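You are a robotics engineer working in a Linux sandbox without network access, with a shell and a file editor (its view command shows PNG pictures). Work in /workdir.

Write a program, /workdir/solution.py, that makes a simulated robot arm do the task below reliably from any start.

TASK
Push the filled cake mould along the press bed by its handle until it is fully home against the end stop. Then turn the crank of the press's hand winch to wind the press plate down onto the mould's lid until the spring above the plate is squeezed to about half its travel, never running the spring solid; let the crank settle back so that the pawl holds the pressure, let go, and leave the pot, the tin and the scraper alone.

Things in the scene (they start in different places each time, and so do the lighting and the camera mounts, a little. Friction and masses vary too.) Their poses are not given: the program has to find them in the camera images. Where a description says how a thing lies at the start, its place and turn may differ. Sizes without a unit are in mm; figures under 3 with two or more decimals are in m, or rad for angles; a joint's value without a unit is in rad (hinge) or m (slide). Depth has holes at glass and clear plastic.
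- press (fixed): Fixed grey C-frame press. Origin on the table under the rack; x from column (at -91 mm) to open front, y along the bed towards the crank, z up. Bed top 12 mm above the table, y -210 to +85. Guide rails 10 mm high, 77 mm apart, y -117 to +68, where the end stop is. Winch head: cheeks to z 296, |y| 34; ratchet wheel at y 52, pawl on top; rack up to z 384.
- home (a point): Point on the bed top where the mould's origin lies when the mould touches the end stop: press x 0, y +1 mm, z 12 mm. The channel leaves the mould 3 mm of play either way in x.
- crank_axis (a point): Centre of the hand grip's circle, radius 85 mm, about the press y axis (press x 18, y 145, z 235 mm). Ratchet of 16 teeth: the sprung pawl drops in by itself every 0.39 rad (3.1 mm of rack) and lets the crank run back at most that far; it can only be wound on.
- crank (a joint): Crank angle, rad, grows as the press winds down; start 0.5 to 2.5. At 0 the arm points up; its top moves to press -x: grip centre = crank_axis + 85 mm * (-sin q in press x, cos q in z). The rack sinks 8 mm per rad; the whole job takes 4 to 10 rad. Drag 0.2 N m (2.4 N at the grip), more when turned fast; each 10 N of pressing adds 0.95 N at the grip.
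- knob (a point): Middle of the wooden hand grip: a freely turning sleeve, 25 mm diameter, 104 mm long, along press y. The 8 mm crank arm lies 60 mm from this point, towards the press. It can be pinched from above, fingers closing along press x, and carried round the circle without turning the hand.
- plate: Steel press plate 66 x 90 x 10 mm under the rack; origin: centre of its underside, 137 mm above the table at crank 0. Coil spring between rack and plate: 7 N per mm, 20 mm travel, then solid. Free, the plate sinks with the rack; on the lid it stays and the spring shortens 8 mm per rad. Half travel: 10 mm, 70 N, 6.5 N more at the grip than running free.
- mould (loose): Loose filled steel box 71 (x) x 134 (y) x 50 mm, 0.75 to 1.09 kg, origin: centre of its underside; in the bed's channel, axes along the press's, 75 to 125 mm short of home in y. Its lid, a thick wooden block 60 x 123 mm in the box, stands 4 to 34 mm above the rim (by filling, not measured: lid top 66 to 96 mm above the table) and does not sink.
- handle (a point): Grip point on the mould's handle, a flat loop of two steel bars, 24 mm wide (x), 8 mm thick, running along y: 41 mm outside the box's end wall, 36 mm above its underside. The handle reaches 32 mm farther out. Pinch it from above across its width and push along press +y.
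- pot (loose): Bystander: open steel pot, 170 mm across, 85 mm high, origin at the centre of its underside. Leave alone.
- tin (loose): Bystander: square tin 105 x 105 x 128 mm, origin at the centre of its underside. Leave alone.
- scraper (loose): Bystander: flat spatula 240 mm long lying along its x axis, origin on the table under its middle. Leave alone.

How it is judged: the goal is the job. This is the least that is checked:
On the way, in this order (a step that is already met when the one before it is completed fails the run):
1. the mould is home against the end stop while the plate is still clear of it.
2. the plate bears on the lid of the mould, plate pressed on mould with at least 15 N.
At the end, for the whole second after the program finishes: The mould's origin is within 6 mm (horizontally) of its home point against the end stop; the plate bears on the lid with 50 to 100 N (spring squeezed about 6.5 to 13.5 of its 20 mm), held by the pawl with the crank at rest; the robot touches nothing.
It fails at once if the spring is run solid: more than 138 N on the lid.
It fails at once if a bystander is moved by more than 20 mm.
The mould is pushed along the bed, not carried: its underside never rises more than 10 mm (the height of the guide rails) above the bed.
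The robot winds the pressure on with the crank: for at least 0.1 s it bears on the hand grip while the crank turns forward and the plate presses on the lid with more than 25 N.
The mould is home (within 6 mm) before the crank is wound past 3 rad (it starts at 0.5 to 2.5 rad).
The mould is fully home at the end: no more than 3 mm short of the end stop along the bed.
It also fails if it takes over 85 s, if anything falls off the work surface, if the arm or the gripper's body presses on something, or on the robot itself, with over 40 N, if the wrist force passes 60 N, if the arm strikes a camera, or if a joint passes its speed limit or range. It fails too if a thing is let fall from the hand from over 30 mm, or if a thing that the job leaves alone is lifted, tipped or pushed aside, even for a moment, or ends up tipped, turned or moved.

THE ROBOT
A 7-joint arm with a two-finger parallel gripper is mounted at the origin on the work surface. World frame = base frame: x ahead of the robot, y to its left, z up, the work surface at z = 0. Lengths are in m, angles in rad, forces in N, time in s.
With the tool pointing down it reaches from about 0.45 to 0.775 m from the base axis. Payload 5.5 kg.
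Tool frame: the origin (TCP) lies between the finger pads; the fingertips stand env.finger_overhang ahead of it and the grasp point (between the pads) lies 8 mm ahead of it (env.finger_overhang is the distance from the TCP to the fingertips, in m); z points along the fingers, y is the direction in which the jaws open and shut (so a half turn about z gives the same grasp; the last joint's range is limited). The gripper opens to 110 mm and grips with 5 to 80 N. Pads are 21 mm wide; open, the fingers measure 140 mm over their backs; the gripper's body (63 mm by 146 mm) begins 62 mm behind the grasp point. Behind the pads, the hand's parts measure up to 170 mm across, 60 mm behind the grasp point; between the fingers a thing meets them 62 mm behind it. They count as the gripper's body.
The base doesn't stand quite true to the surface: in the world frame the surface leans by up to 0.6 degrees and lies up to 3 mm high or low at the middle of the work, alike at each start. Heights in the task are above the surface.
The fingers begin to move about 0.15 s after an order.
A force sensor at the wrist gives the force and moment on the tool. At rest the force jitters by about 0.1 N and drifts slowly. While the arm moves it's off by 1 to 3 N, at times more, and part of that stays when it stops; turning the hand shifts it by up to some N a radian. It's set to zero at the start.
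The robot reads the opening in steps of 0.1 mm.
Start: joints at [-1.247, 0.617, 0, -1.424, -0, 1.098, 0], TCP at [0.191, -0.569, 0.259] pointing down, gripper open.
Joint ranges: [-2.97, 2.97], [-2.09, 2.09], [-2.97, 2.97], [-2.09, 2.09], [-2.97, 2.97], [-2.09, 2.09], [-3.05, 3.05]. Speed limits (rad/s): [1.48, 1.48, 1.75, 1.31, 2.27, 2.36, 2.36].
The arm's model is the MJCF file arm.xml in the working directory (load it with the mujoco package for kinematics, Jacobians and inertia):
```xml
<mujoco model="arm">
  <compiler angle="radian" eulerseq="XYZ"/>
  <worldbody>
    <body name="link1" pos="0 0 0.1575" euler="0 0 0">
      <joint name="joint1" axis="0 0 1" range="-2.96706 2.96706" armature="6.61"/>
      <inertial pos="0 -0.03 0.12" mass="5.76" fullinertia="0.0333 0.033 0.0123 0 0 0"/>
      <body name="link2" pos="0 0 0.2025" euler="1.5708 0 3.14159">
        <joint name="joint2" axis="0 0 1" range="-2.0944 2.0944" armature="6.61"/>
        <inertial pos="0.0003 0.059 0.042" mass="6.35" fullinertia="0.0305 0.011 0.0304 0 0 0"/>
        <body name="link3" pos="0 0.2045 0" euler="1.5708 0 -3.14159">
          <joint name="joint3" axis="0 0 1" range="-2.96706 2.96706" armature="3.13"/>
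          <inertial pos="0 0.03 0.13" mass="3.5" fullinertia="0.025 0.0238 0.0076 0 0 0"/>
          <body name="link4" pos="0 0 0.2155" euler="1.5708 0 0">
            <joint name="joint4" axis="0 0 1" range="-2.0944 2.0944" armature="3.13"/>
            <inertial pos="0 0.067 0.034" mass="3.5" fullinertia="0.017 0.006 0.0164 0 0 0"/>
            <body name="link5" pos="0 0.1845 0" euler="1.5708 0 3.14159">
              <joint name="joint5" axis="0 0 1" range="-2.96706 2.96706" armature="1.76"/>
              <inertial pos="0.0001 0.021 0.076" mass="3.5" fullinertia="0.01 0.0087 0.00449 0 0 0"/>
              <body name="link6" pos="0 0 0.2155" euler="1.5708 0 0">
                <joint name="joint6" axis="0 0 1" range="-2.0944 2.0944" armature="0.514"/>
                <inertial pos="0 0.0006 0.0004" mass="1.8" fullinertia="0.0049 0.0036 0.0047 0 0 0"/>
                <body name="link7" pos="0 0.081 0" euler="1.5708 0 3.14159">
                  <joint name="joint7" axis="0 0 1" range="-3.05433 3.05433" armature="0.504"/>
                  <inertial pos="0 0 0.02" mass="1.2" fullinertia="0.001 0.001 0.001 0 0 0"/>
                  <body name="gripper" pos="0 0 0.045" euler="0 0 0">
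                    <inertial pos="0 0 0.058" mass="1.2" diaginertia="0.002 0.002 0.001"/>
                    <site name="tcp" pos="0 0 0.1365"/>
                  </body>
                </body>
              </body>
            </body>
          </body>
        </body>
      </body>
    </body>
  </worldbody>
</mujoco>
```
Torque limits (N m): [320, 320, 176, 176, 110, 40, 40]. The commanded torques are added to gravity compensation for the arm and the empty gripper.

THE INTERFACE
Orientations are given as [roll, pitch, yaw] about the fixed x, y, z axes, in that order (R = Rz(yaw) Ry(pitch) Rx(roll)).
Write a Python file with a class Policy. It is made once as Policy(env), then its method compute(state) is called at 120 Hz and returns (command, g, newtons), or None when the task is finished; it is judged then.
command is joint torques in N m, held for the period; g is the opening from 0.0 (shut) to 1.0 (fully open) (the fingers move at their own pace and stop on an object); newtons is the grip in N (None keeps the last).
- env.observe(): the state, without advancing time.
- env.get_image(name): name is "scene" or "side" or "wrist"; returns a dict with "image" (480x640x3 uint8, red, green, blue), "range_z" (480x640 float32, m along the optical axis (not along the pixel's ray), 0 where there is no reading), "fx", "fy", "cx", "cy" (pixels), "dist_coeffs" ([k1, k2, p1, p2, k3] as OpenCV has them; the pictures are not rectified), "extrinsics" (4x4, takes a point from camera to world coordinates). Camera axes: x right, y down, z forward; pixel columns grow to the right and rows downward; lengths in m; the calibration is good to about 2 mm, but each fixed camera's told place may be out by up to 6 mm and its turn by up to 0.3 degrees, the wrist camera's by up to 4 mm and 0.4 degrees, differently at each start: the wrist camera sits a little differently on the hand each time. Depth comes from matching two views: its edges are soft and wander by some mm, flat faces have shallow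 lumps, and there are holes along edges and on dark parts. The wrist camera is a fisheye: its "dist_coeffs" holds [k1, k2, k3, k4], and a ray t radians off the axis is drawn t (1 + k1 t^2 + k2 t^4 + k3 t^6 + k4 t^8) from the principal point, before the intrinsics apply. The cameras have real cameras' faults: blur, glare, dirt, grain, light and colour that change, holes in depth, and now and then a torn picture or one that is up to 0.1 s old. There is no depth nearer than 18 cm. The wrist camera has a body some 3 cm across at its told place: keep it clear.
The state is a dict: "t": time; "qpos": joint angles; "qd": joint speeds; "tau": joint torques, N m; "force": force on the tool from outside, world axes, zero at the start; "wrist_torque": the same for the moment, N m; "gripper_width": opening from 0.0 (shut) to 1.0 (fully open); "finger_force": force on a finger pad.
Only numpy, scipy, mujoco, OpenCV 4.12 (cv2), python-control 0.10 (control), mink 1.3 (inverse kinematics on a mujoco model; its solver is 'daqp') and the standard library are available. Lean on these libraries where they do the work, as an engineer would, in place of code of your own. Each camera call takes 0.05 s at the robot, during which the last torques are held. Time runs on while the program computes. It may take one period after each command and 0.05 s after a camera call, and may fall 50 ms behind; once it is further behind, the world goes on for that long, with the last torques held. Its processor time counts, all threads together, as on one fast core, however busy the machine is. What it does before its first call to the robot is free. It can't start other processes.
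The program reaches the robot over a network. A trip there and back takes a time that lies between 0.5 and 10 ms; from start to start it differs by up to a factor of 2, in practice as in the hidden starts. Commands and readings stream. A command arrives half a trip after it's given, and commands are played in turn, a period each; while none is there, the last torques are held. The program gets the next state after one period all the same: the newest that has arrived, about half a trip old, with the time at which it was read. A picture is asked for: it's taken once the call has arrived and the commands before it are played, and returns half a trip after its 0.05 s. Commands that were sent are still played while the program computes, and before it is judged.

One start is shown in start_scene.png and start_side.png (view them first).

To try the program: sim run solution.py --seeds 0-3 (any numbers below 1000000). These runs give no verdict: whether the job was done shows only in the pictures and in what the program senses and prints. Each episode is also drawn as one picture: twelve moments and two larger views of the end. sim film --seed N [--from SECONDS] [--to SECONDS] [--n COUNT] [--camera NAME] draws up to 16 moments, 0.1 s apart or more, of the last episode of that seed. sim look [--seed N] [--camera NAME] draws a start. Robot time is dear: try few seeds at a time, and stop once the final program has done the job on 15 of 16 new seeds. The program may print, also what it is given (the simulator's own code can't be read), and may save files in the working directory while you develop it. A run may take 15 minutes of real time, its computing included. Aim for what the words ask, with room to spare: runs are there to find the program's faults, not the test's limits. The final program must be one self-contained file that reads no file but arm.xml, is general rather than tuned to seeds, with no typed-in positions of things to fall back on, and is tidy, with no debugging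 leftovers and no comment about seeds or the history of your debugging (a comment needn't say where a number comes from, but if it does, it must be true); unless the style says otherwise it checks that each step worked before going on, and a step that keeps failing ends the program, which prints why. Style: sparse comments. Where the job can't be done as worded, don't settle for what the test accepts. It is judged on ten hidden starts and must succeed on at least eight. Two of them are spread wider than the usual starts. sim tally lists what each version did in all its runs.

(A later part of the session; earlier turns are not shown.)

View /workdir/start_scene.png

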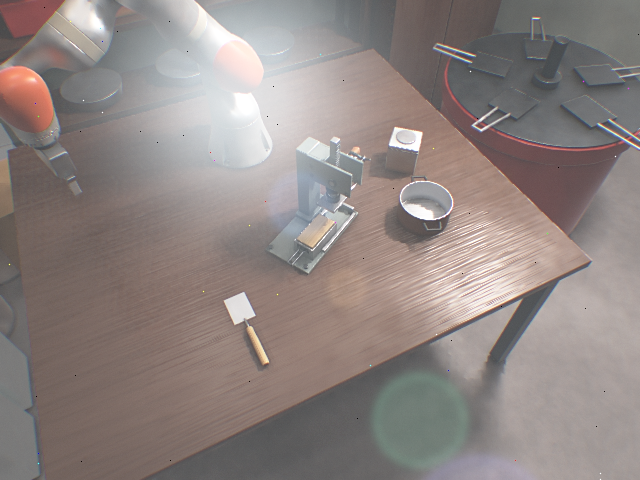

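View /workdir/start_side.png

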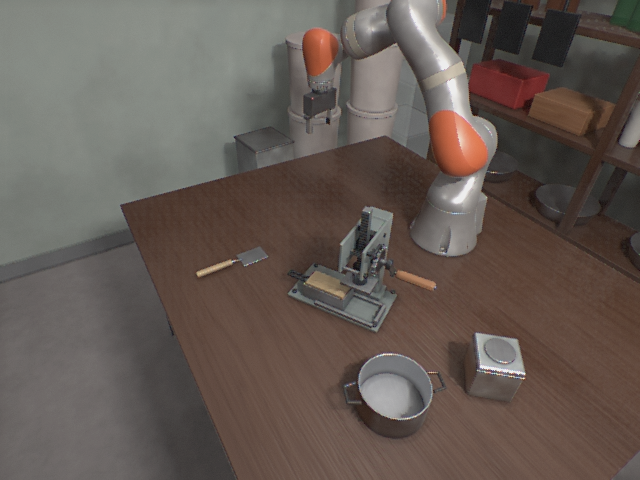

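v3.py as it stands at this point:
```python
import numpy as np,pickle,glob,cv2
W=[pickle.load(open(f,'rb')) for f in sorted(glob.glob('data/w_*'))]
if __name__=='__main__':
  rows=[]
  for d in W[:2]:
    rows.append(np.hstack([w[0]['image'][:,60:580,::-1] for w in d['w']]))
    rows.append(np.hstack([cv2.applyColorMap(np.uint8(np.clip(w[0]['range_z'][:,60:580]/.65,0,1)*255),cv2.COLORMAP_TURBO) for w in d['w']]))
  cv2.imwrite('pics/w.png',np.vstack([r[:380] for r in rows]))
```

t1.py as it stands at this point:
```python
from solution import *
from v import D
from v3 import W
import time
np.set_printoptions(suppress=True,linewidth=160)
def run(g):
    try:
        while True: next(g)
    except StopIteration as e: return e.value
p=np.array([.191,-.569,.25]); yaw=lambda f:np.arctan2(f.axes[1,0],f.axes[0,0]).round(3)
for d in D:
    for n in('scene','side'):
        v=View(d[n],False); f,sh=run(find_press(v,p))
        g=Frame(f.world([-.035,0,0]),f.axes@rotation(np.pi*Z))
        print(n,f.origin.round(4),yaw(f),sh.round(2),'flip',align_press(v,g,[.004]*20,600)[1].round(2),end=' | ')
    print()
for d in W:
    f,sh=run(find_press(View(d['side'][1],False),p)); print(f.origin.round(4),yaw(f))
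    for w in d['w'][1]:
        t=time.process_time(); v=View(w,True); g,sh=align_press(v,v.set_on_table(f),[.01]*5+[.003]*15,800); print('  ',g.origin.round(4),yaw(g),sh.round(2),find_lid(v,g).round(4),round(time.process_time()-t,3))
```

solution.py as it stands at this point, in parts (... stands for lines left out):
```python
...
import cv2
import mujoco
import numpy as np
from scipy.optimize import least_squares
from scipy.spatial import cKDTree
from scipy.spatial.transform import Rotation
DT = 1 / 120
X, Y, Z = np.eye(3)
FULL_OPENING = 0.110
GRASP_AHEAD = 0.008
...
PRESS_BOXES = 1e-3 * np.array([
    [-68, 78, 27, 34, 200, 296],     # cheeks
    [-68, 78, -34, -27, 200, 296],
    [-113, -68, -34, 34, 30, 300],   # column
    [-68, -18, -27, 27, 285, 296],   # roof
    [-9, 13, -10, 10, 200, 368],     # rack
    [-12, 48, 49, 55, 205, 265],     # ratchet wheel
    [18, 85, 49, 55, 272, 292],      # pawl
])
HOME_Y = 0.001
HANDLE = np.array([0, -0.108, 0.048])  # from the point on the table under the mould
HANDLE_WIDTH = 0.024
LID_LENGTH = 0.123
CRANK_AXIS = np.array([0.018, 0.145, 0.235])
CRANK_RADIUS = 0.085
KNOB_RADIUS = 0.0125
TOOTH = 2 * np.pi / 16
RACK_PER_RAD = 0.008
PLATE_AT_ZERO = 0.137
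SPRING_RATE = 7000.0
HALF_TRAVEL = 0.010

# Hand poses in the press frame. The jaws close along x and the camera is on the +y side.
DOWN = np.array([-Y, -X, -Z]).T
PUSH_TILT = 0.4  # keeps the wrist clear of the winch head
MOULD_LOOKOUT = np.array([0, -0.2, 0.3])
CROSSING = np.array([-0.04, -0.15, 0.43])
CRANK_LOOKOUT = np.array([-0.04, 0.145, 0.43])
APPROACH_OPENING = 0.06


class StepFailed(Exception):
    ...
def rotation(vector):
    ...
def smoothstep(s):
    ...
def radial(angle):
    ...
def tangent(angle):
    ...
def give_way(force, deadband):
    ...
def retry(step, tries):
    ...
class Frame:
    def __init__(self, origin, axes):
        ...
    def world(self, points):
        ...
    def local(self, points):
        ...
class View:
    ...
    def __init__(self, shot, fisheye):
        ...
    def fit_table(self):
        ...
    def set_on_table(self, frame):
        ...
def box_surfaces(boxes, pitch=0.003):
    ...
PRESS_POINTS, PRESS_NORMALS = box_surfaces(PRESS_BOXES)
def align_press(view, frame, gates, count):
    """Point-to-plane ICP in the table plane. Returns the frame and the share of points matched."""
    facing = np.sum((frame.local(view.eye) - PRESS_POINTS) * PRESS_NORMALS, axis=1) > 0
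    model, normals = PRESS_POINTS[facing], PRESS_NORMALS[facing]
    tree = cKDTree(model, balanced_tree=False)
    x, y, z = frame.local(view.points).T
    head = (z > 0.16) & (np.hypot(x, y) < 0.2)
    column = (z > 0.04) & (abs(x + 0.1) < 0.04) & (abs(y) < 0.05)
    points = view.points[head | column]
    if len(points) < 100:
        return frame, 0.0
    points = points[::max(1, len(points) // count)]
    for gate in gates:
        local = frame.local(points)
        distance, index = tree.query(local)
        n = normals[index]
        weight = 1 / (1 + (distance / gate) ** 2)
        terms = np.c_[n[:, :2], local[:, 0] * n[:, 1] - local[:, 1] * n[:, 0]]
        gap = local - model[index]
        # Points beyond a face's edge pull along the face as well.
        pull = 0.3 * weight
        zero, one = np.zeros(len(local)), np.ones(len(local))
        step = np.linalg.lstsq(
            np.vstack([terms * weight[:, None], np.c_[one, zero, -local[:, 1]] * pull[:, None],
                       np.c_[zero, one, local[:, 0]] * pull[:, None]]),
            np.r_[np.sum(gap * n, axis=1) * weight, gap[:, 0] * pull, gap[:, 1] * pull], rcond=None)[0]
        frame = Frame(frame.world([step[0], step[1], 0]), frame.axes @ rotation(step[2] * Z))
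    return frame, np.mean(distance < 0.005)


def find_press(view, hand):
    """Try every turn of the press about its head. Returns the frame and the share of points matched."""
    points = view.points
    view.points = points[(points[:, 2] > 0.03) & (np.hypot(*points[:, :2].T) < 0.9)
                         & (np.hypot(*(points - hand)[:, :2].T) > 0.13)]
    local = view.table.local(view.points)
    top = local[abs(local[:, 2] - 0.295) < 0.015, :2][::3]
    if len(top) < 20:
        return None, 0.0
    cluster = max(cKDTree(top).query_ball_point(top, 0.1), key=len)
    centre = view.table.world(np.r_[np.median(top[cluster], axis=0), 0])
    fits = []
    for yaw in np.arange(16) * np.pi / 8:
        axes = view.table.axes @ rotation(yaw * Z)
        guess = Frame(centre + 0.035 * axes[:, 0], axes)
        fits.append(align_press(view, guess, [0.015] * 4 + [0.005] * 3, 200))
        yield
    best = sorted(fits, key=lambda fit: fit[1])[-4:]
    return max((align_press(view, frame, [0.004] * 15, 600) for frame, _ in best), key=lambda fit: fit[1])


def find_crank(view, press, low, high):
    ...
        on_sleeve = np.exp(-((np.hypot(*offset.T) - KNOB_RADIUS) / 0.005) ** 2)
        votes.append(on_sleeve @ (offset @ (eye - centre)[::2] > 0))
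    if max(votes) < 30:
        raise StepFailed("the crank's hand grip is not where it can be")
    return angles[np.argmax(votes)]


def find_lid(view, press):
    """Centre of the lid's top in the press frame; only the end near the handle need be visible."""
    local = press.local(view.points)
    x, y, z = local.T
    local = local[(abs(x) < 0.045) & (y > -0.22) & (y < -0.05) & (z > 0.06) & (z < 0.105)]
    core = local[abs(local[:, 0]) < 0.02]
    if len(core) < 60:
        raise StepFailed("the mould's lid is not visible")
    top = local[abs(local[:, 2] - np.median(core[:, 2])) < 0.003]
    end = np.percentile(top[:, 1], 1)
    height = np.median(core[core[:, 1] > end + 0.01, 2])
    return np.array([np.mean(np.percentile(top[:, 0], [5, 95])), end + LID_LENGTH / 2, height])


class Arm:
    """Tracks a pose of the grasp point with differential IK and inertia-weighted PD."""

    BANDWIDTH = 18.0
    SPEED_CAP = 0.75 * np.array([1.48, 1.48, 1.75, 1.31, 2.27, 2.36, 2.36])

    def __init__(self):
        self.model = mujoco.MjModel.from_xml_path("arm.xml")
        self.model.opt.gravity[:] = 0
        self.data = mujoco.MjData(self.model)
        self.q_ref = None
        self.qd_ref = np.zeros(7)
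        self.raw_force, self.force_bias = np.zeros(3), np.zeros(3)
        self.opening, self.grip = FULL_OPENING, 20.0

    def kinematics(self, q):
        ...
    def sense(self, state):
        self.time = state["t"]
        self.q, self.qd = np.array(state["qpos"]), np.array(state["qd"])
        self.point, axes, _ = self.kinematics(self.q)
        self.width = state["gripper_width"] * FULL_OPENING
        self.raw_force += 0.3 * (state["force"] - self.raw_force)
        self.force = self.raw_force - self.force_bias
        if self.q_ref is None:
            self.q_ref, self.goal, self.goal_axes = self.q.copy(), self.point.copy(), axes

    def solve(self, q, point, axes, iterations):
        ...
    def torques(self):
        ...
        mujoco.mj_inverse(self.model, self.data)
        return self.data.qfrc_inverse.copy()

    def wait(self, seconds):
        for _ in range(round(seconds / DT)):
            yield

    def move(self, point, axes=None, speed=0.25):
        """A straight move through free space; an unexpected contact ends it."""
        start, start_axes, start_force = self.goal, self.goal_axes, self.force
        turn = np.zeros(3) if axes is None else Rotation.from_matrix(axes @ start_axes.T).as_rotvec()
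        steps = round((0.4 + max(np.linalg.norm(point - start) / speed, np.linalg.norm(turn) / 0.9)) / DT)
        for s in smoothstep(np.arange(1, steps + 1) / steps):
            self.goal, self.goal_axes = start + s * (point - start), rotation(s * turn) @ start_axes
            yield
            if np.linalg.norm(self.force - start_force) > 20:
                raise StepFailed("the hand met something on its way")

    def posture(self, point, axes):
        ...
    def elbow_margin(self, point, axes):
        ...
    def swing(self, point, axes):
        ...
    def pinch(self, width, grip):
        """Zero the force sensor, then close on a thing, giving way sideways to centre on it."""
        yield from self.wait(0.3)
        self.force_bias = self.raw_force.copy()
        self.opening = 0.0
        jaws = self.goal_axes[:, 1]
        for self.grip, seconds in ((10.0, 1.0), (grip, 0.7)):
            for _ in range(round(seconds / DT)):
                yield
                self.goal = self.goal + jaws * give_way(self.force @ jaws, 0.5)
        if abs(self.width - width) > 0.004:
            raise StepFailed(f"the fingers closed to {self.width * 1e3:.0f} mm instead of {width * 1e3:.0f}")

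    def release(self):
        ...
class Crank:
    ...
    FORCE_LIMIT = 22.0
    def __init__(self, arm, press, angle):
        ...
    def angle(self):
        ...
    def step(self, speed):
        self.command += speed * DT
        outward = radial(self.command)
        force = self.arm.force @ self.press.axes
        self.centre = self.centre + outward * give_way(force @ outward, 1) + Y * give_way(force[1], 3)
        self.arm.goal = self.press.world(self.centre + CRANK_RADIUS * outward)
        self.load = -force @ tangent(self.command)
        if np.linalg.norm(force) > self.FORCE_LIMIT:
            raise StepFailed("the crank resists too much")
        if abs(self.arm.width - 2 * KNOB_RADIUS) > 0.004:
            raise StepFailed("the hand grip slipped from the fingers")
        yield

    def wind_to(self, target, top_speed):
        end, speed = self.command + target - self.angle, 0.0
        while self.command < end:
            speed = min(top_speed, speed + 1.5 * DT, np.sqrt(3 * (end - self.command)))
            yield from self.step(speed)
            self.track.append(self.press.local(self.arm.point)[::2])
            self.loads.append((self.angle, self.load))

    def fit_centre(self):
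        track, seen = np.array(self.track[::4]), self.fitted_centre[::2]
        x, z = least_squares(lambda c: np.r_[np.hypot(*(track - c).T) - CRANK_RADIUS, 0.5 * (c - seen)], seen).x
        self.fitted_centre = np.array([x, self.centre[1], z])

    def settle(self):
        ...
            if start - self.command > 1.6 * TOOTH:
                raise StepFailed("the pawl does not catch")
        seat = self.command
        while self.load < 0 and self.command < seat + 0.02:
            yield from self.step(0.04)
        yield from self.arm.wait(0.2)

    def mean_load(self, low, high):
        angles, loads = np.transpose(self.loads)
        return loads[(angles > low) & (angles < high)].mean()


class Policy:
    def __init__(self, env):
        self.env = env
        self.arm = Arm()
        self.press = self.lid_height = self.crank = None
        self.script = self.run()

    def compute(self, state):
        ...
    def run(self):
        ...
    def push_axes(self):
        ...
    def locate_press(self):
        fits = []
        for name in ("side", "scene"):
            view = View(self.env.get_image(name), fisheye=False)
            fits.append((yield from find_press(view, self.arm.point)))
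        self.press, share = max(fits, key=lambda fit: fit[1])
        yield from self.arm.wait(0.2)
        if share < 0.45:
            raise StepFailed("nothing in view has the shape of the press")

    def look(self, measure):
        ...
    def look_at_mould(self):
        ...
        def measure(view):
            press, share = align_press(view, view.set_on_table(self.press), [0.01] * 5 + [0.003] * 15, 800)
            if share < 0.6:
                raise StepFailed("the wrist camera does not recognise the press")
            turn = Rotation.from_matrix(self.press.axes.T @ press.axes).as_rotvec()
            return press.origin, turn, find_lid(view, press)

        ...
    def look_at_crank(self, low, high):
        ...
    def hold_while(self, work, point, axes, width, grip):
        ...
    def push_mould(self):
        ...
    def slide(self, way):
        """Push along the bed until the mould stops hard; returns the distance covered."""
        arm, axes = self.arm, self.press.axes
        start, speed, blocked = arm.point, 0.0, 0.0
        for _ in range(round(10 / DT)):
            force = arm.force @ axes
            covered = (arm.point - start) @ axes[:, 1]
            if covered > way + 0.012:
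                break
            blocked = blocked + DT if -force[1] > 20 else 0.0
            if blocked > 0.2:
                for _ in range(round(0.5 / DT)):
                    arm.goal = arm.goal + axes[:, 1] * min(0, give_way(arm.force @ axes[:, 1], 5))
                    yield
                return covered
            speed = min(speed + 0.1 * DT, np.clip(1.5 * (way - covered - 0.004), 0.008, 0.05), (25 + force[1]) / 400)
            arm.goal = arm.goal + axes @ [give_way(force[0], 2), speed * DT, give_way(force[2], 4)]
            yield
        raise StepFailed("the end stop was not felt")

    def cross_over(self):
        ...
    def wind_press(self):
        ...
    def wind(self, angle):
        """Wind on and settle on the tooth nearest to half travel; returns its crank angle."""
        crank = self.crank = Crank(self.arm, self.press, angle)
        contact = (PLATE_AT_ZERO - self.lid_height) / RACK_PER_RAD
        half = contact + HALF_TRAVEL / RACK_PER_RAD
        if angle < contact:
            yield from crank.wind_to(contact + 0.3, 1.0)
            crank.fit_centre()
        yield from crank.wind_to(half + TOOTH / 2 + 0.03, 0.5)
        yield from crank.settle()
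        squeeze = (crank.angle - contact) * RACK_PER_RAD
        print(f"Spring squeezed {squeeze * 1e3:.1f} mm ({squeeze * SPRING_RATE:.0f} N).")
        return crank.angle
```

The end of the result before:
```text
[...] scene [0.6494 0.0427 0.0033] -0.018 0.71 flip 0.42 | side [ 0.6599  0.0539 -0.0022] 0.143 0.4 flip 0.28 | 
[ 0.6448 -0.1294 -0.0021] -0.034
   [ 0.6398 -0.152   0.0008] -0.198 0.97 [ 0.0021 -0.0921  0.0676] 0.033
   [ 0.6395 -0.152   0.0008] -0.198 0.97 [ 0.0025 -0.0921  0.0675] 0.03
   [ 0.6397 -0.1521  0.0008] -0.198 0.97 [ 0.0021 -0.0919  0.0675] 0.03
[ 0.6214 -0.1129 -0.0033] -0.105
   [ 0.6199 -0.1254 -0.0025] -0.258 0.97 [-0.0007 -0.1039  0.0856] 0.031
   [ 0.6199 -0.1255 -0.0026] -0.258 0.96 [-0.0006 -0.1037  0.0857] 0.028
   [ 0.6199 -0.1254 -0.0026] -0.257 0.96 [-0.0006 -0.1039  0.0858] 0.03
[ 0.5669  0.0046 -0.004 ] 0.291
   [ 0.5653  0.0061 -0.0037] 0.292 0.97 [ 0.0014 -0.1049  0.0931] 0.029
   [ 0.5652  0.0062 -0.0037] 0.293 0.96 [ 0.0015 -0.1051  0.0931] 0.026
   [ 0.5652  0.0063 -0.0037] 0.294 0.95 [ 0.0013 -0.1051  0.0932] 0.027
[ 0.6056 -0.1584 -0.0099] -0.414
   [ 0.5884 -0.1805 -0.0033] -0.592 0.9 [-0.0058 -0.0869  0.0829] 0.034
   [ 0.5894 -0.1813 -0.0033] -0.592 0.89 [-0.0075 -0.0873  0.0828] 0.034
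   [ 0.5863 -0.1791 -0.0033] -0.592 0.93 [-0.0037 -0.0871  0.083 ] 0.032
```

```bash
cd /workdir; python3 - <<'E'
s=open('solution.py').read()
a=s.index("        n = normals[index]"); b=s.index("        frame = Frame(frame.world([step[0]")
s=s[:a]+'''        n, gap = normals[index], local - model[index]
        past_edge = np.linalg.norm(gap * (1 - abs(n)), axis=1) > 0.0025
        n[past_edge] = gap[past_edge] / distance[past_edge, None]
        weight = 1 / (1 + (distance / gate) ** 2)
        terms = np.c_[n[:, :2], local[:, 0] * n[:, 1] - local[:, 1] * n[:, 0]]
        step = np.linalg.lstsq(terms * weight[:, None], np.sum(gap * n, axis=1) * weight, rcond=1e-3)[0]
'''+s[b:]
s=s.replace("[0.015] * 4 + [0.005] * 3, 200","np.geomspace(0.04, 0.008, 8), 200").replace("[0.004] * 15, 600","np.geomspace(0.015, 0.006, 10), 600").replace("[0.01] * 5 + [0.003] * 15, 800","np.geomspace(0.03, 0.004, 14), 1000")
open('solution.py','w').write(s)
E
sed -i 's/\[.01\]\*5+\[.003\]\*15,800/np.geomspace(.03,.004,14),1000/' t1.py; OMP_NUM_THREADS=1 python3 t1.py
```

```text
scene [ 0.6621 -0.0144  0.0052] 0.076 0.77 flip 0.4 | side [ 0.6638 -0.0155 -0.0047] 0.077 0.76 flip 0.4 | 
scene [ 0.555  -0.0786 -0.0056] 0.063 0.71 flip 0.39 | side [ 0.5516 -0.0792 -0.0032] 0.066 0.74 flip 0.36 | 
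scene [ 0.5818 -0.1645 -0.0044] -0.604 0.62 flip 0.3 | side [ 0.5953 -0.1707 -0.0102] -0.589 0.71 flip 0.38 | 
scene [ 0.5904 -0.1848 -0.0041] 0.029 0.62 flip 0.31 | side [ 0.5886 -0.1826  0.0002] 0.03 0.71 flip 0.41 | 
scene [0.5604 0.0048 0.0031] 0.286 0.81 flip 0.47 | side [ 0.5657  0.0045 -0.0041] 0.291 0.73 flip 0.35 | 
scene [ 0.6153 -0.1294 -0.0023] -0.237 0.49 flip 0.25 | side [ 0.6172 -0.125  -0.0034] -0.258 0.68 flip 0.37 | 
scene [ 0.6427 -0.1496 -0.    ] -0.18 0.51 flip 0.22 | side [ 0.6389 -0.1434 -0.0022] -0.201 0.72 flip 0.42 | 
scene [0.6487 0.0427 0.0033] -0.015 0.73 flip 0.41 | side [ 0.6536  0.0399 -0.0023] -0.015 0.75 flip 0.39 | 
[ 0.64   -0.1434 -0.0022] -0.199
   [ 0.6398 -0.1521  0.0008] -0.199 0.97 [ 0.0022 -0.0921  0.0676] 0.025
   [ 0.6396 -0.152   0.0008] -0.199 0.97 [ 0.0025 -0.0921  0.0675] 0.023
   [ 0.6398 -0.1521  0.0008] -0.198 0.96 [ 0.002  -0.0919  0.0675] 0.024
[ 0.6174 -0.1252 -0.0034] -0.258
   [ 0.62   -0.1255 -0.0025] -0.258 0.96 [-0.0008 -0.1039  0.0856] 0.029
   [ 0.6198 -0.1255 -0.0026] -0.257 0.96 [-0.0005 -0.1038  0.0857] 0.025
   [ 0.62   -0.1254 -0.0026] -0.258 0.96 [-0.0007 -0.1039  0.0858] 0.025
[ 0.5667  0.0046 -0.004 ] 0.292
   [ 0.5654  0.0062 -0.0037] 0.292 0.97 [ 0.0013 -0.1049  0.0931] 0.025
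   [ 0.5651  0.0062 -0.0037] 0.293 0.96 [ 0.0015 -0.1051  0.0931] 0.025
   [ 0.5654  0.0062 -0.0037] 0.293 0.97 [ 0.0012 -0.1051  0.0932] 0.025
[ 0.5952 -0.1714 -0.01  ] -0.589
   [ 0.5828 -0.1768 -0.0033] -0.593 0.92 [ 0.0012 -0.0869  0.0828] 0.026
   [ 0.5826 -0.1767 -0.0032] -0.592 0.93 [ 0.0008 -0.0872  0.0827] 0.025
   [ 0.5827 -0.1767 -0.0033] -0.592 0.93 [ 0.0006 -0.0872  0.0829] 0.025
```

```bash
cd /workdir; sed -i 's/share < 0.45/share < 0.5/' solution.py; cat solution.py logtail.py > dev.py; sim run dev.py --seeds 0,6
cat > pl.py <<'E'
import sys,pickle,glob,os,numpy as np,matplotlib; matplotlib.use('Agg'); import matplotlib.pyplot as P
fs=sorted(glob.glob('data/r_*'),key=os.path.getmtime)[-int(sys.argv[1]):]
fig,ax=P.subplots(len(fs),3,figsize=(20,3.6*len(fs)),squeeze=False)
for f,a in zip(fs,ax):
    d=pickle.load(open(f,'rb')); l=d['log']; o,R=d['f']; F=l[:,7:10]@R; p=(l[:,1:4]-o)@R
    a[0].plot(l[:,0],F); a[0].plot(l[:,0],l[:,10]*100,'k'); a[0].set_title(f)
    k=(l[:,10]<.03)&(l[:,11]>0); qc=(.137-d['lid'])/.008
    a[1].plot(l[k,12],l[k,13]); q=l[k,12]; a[1].plot(q,2.4+np.maximum(q-qc,0)*5.3)
    if k.any(): a[1].plot(q,(np.hypot(*(p[k]-d['fc'])[:,::2].T)-.085)*1e3)
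    k=(l[:,10]<.03)&(l[:,11]==0); a[2].plot(p[k,1]*1e3,F[k]); a[2].plot(p[k,1]*1e3,p[k,2]*1e3-48,'k'); a[2].plot(p[k,1]*1e3,p[k,0]*1e3,'m')
    for x in a: x.grid()
P.tight_layout(); P.savefig('pics/p.png',dpi=90)
E
python3 pl.py 2
```

View /workdir/pics/p.png

```text
seed 0: ran (37.55 s, 0.05 s of it while the program computed)
  peaks (forces smoothed over 0.04 s; joint_speed as a share of its limit): {'wrist_N': 23.95, 'joint_speed': 0.68}
  printed:
    Mould 79 mm short of home, lid top at 90.7 mm.
    Pushed 80.4 mm to a stop; the camera puts it 0.3 mm short of home.
    Spring squeezed 11.2 mm (78 N).
    Crank wound from 1.59 to 7.19 rad; seen at 7.18 rad after letting go.
    Done.
    data/r_66789.pkl [ 0.668 -0.02  -0.002] 0.07 [0.0004 0.     0.0003] q4 -0.01 0.0
seed 6: ran (52.5 s, 0.12 s of it while the program computed)
  peaks (forces smoothed over 0.04 s; joint_speed as a share of its limit): {'wrist_N': 24.04, 'joint_speed': 0.65}
  printed:
    Mould 92 mm short of home, lid top at 67.5 mm.
    Pushed 94.3 mm to a stop; the camera puts it 3.6 mm short of home.
    Trying again: the mould stopped short of the end stop.
    Mould 5 mm short of home, lid top at 67.5 mm.
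    Pushed 0.3 mm to a stop; the camera puts it 1.2 mm short of home.
    Spring squeezed 10.0 mm (70 N).
    Crank wound from 1.87 to 9.93 rad; seen at 9.94 rad after letting go.
    Done.
    data/r_63988.pkl [ 0.64  -0.152  0.001] -0.2 [-0.0006 -0.     -0.0009] q4 -0.01 0.0
seed 0 drawn, picture: /workdir/pics/film_14_0.png
seed 6 drawn, picture: /workdir/pics/film_14_6.png
2 run
```

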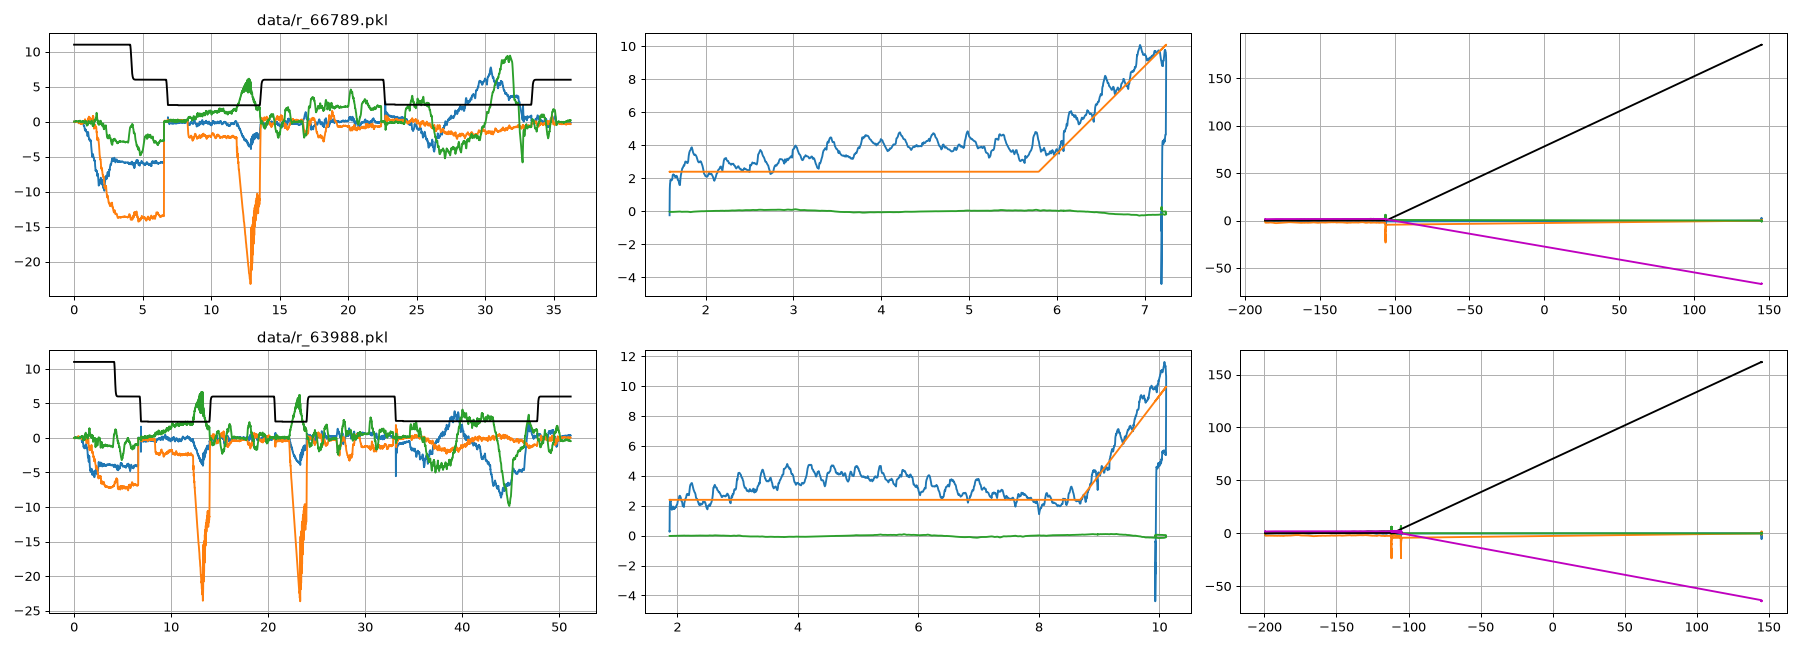

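```bash
cd /workdir; cat > t3.py <<'E'
from solution import *
from v3 import W
import pickle,matplotlib; matplotlib.use('Agg'); import matplotlib.pyplot as P
fig,ax=P.subplots(2,3,figsize=(20,10)); ax=ax.ravel()
d=pickle.load(open('data/r_63988.pkl','rb')); l=d['log']; o,R=d['f']; k=(l[:,0]>11.8)&(l[:,0]<14.5)
ax[0].plot(l[k,0],l[k,7:10]@R); p=(l[k,1:4]-o)@R; ax[1].plot(l[k,0],(p-p[0])*1e3); ax[1].plot(l[k,0],((l[k,4:7]-o)@R-p[0])*1e3,'--')
for d,a in zip(W,ax[2:]):
    v=View(d['w'][1][0],True); g,_=align_press(v,v.set_on_table(Frame(*d['f'])),np.geomspace(.03,.004,14),1000); L=g.local(v.points); lid=find_lid(v,g)
    L=L[(abs(L[:,0])<.028)&(abs(L[:,1]-lid[1]+.09)<.06)]; a.plot((L[:,1]-lid[1])*1e3,L[:,2]*1e3,'.',ms=2); a.grid(); a.axvline(-67,c='r',lw=.5)
P.tight_layout(); P.savefig('pics/p.png',dpi=85)
E
python3 t3.py
```

View /workdir/pics/p.png

View /workdir/pics/film_14_0.png

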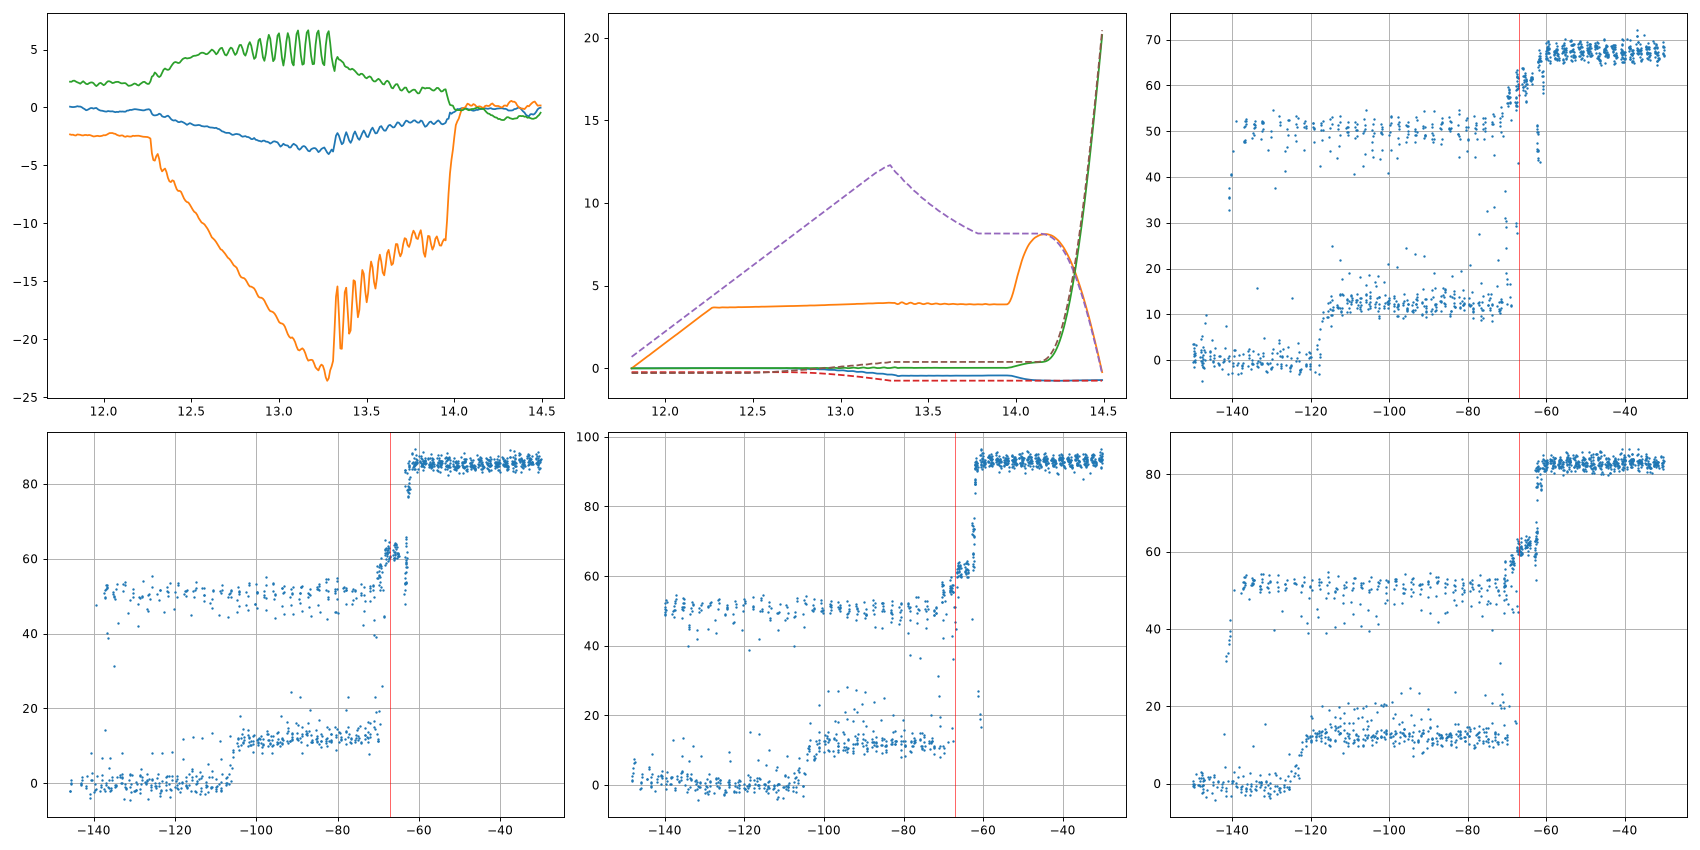

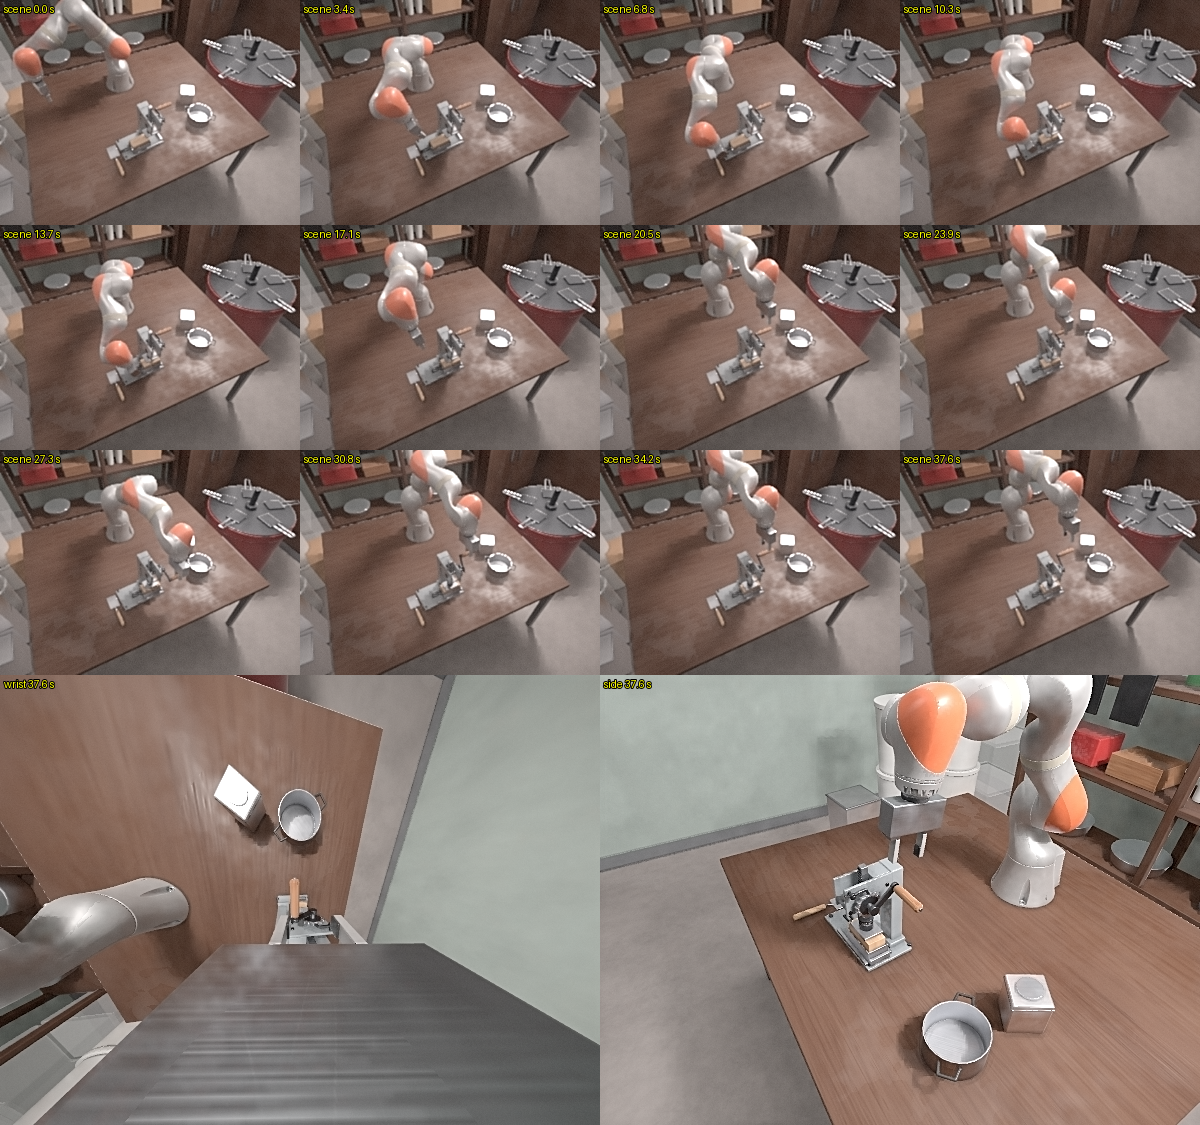

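```bash
cd /workdir; python3 - <<'E'
s=open('solution.py').read()
def rep(a,b):
    global s
    assert s.count(a)==1,a
    s=s.replace(a,b)
def span(a,b,new):
    global s
    i=s.index(a); j=s.index(b,i) if b else len(s); s=s[:i]+new+s[j:]
span('def find_lid','class Arm','''def find_lid(view, press):
    """Centre of the lid's top in the press frame; only the mould's handle end need be visible."""
    x, y, z = press.local(view.points).T
    on_top = (abs(x) < 0.045) & (y > -0.22) & (y < -0.03) & (z > 0.058) & (z < 0.105)
    x, y, z = x[on_top], y[on_top], z[on_top]
    strips = [y[abs(x - middle) < 0.003] for middle in np.linspace(-0.024, 0.024, 9)]
    ends = [strip.min() for strip in strips if len(strip) > 8]
    if len(ends) < 6:
        raise StepFailed("the mould is not visible")
    rim = np.median(ends)
    core = (abs(x) < 0.022) & (y > rim + 0.012) & (y < rim + MOULD_LENGTH - 0.012)
    if core.sum() < 30:
        raise StepFailed("the mould's lid is not visible")
    height = np.median(z[core])
    sides = np.percentile(x[abs(z - height) < 0.003], [3, 97])
    return np.array([sides.mean(), rim + MOULD_LENGTH / 2, height])


''')
rep("LID_LENGTH = 0.123","MOULD_LENGTH = 0.134")
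rep("HALF_TRAVEL = 0.010\n","HALF_TRAVEL = 0.010\nLEVERAGE = CRANK_RADIUS / RACK_PER_RAD\nNOMINAL_DRAG = 2.4\nMAX_PRESSING = 120.0\n")
rep("self.raw_force, self.force_bias = np.zeros(3), np.zeros(3)","self.raw_force, self.raw_slow_force, self.force_bias = np.zeros((3, 3))")
rep("""        self.force = self.raw_force - self.force_bias
""","""        self.raw_slow_force += 0.1 * (self.raw_force - self.raw_slow_force)
        self.force = self.raw_force - self.force_bias
        self.slow_force = self.raw_slow_force - self.force_bias  # smooth enough to give way to
""")
rep("self.force_bias = self.raw_force.copy()","self.force_bias = self.raw_slow_force.copy()")
rep("yield from self.wait(0.3)\n        self.force_bias","yield from self.wait(0.4)\n        self.force_bias")
rep("give_way(self.force @ jaws","give_way(self.slow_force @ jaws")
rep("""        force = self.arm.force @ self.press.axes
        self.centre = self.centre + outward * give_way(force @ outward, 1) + Y * give_way(force[1], 3)
""","""        force, slow = self.arm.force @ self.press.axes, self.arm.slow_force @ self.press.axes
        self.centre = self.centre + outward * give_way(slow @ outward, 1) + Y * give_way(slow[1], 3)
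""")
span("    def wind_to","    def fit_centre",'''    def wind_to(self, target, top_speed, max_load):
        """Returns whether the target was reached before the load on the grip passed max_load."""
        end, speed = self.command + target - self.angle, 0.0
        while self.command < end:
            speed = min(top_speed, speed + 1.5 * DT, np.sqrt(3 * (end - self.command)))
            yield from self.step(speed)
            self.track.append(self.press.local(self.arm.point)[::2])
            self.loads.append((self.command, self.load))
            if np.mean([load for _, load in self.loads[-20:]]) > max_load:
                return False
        return True

''')
span("    def mean_load","class Policy",'''    def last_tooth_load(self):
        return np.mean([load for angle, load in self.loads if angle > self.command - TOOTH] or [self.load])


''')
rep("            force = arm.force @ axes\n","            force = arm.slow_force @ axes\n")
span("                for _ in range(round(0.5 / DT)):","                return covered","                yield from arm.move(arm.point, speed=0.04, max_force=40)\n")
rep("axes=None, speed=0.25):","axes=None, speed=0.25, max_force=20):")
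rep("start_force) > 20","start_force) > max_force")
rep("""            speed = min(speed + 0.1 * DT, np.clip(1.5 * (way - covered - 0.004), 0.008, 0.05), (25 + force[1]) / 400)
""","""            cruise = np.clip(1.5 * (way - covered - 0.004), 0.008, 0.05)
            speed = min(speed + 0.1 * DT, cruise, (25 + force[1]) / 600)
""")
rep("        self.script = self.run()","        self.drag = NOMINAL_DRAG\n        self.script = self.run()")
span("        if angle < contact:",None,'''        if angle < contact - TOOTH:
            if not (yield from crank.wind_to(contact, 1.0, self.drag + MAX_PRESSING / LEVERAGE)):
                yield from crank.settle()
                raise StepFailed("the crank became heavy before the plate should have met the lid")
            crank.fit_centre()
            self.drag = crank.last_tooth_load()
        yield from crank.wind_to(half + TOOTH / 2, 0.5, self.drag + MAX_PRESSING / LEVERAGE)
        felt = (crank.last_tooth_load() - self.drag) * LEVERAGE
        yield from crank.settle()
        squeeze = (crank.angle - contact) * RACK_PER_RAD
        print(f"Spring squeezed {squeeze * 1e3:.1f} mm ({squeeze * SPRING_RATE:.0f} N) by the crank's angle; "
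              f"{felt:.0f} N felt over the last tooth.")
        if abs(squeeze - HALF_TRAVEL) > 0.0025 or felt < 30:
            raise StepFailed("the spring is not at half its travel")
        return crank.angle
''')
open('solution.py','w').write(s)
E
sed -i 's/\[:,19\]/[:,20]/g' logtail.py; sed -i 's/(l\[:,11\]==0);/(p[:,1]<0);/' pl.py
cat solution.py logtail.py > dev.py; sim run dev.py --seeds 2,4,5,6,7; python3 pl.py 5
```

View /workdir/pics/p.png

```text
seed 2: ran (40.44 s, 0.08 s of it while the program computed)
  peaks (forces smoothed over 0.04 s; joint_speed as a share of its limit): {'wrist_N': 24.12, 'joint_speed': 0.65}
  printed:
    Mould 90 mm short of home, lid top at 82.9 mm.
    Pushed 89.4 mm to a stop; the camera puts it -0.0 mm short of home.
    Spring squeezed 9.7 mm (68 N) by the crank's angle; 73 N felt over the last tooth.
    Crank wound from 1.06 to 7.97 rad; seen at 7.98 rad after letting go.
    Done.
    data/r_58286.pkl [ 0.583 -0.177 -0.003] -0.59 [-0.0015  0.     -0.0014] q4 -1.55 -0.92
seed 4: ran (38.73 s, 0.05 s of it while the program computed)
  peaks (forces smoothed over 0.04 s; joint_speed as a share of its limit): {'wrist_N': 24.23, 'joint_speed': 0.66}
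  printed:
    Mould 108 mm short of home, lid top at 93.2 mm.
    Pushed 107.2 mm to a stop; the camera puts it 1.0 mm short of home.
    Spring squeezed 10.5 mm (74 N) by the crank's angle; 66 N felt over the last tooth.
    Crank wound from 2.25 to 6.80 rad; seen at 6.77 rad after letting go.
    Done.
    data/r_56534.pkl [ 0.565  0.006 -0.004] 0.29 [ 0.0014 -0.     -0.0006] q4 -1.82 -0.89
seed 5: ran (41.57 s, 0.12 s of it while the program computed)
  peaks (forces smoothed over 0.04 s; joint_speed as a share of its limit): {'wrist_N': 24.18, 'joint_speed': 0.65}
  printed:
    Mould 106 mm short of home, lid top at 85.7 mm.
    Pushed 106.7 mm to a stop; the camera puts it 0.3 mm short of home.
    Spring squeezed 9.3 mm (65 N) by the crank's angle; 72 N felt over the last tooth.
    Crank wound from 0.59 to 7.58 rad; seen at 7.58 rad after letting go.
    Done.
    data/r_61989.pkl [ 0.62  -0.125 -0.003] -0.26 [-0.0014 -0.     -0.0006] q4 -1.61 -0.93
seed 6: ran (43.04 s, 0.08 s of it while the program computed)
  peaks (forces smoothed over 0.04 s; joint_speed as a share of its limit): {'wrist_N': 23.87, 'joint_speed': 0.65}
  printed:
    Mould 93 mm short of home, lid top at 67.5 mm.
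    Pushed 94.2 mm to a stop; the camera puts it 1.1 mm short of home.
    Spring squeezed 10.0 mm (70 N) by the crank's angle; 88 N felt over the last tooth.
    Crank wound from 1.87 to 9.93 rad; seen at 9.93 rad after letting go.
    Done.
    data/r_64007.pkl [ 0.64  -0.152  0.001] -0.2 [-0.0009  0.     -0.0009] q4 -1.57 -0.81
seed 7: ran (42.19 s, 0.07 s of it while the program computed)
  peaks (forces smoothed over 0.04 s; joint_speed as a share of its limit): {'wrist_N': 24.38, 'joint_speed': 0.65}
  printed:
    Mould 82 mm short of home, lid top at 75.3 mm.
    Pushed 82.4 mm to a stop; the camera puts it 0.5 mm short of home.
    Spring squeezed 8.3 mm (58 N) by the crank's angle; 76 N felt over the last tooth.
    Crank wound from 2.11 to 8.76 rad; seen at 8.77 rad after letting go.
    Done.
    data/r_65283.pkl [ 0.653  0.038 -0.001] -0.02 [ 0.0027 -0.     -0.0018] q4 -1.52 -0.79
seed 2 drawn, picture: /workdir/pics/film_19_2.png
seed 4 drawn, picture: /workdir/pics/film_19_4.png
seed 5 drawn, picture: /workdir/pics/film_19_5.png
seed 6 drawn, picture: /workdir/pics/film_19_6.png
seed 7 drawn, picture: /workdir/pics/film_19_7.png
5 run
```

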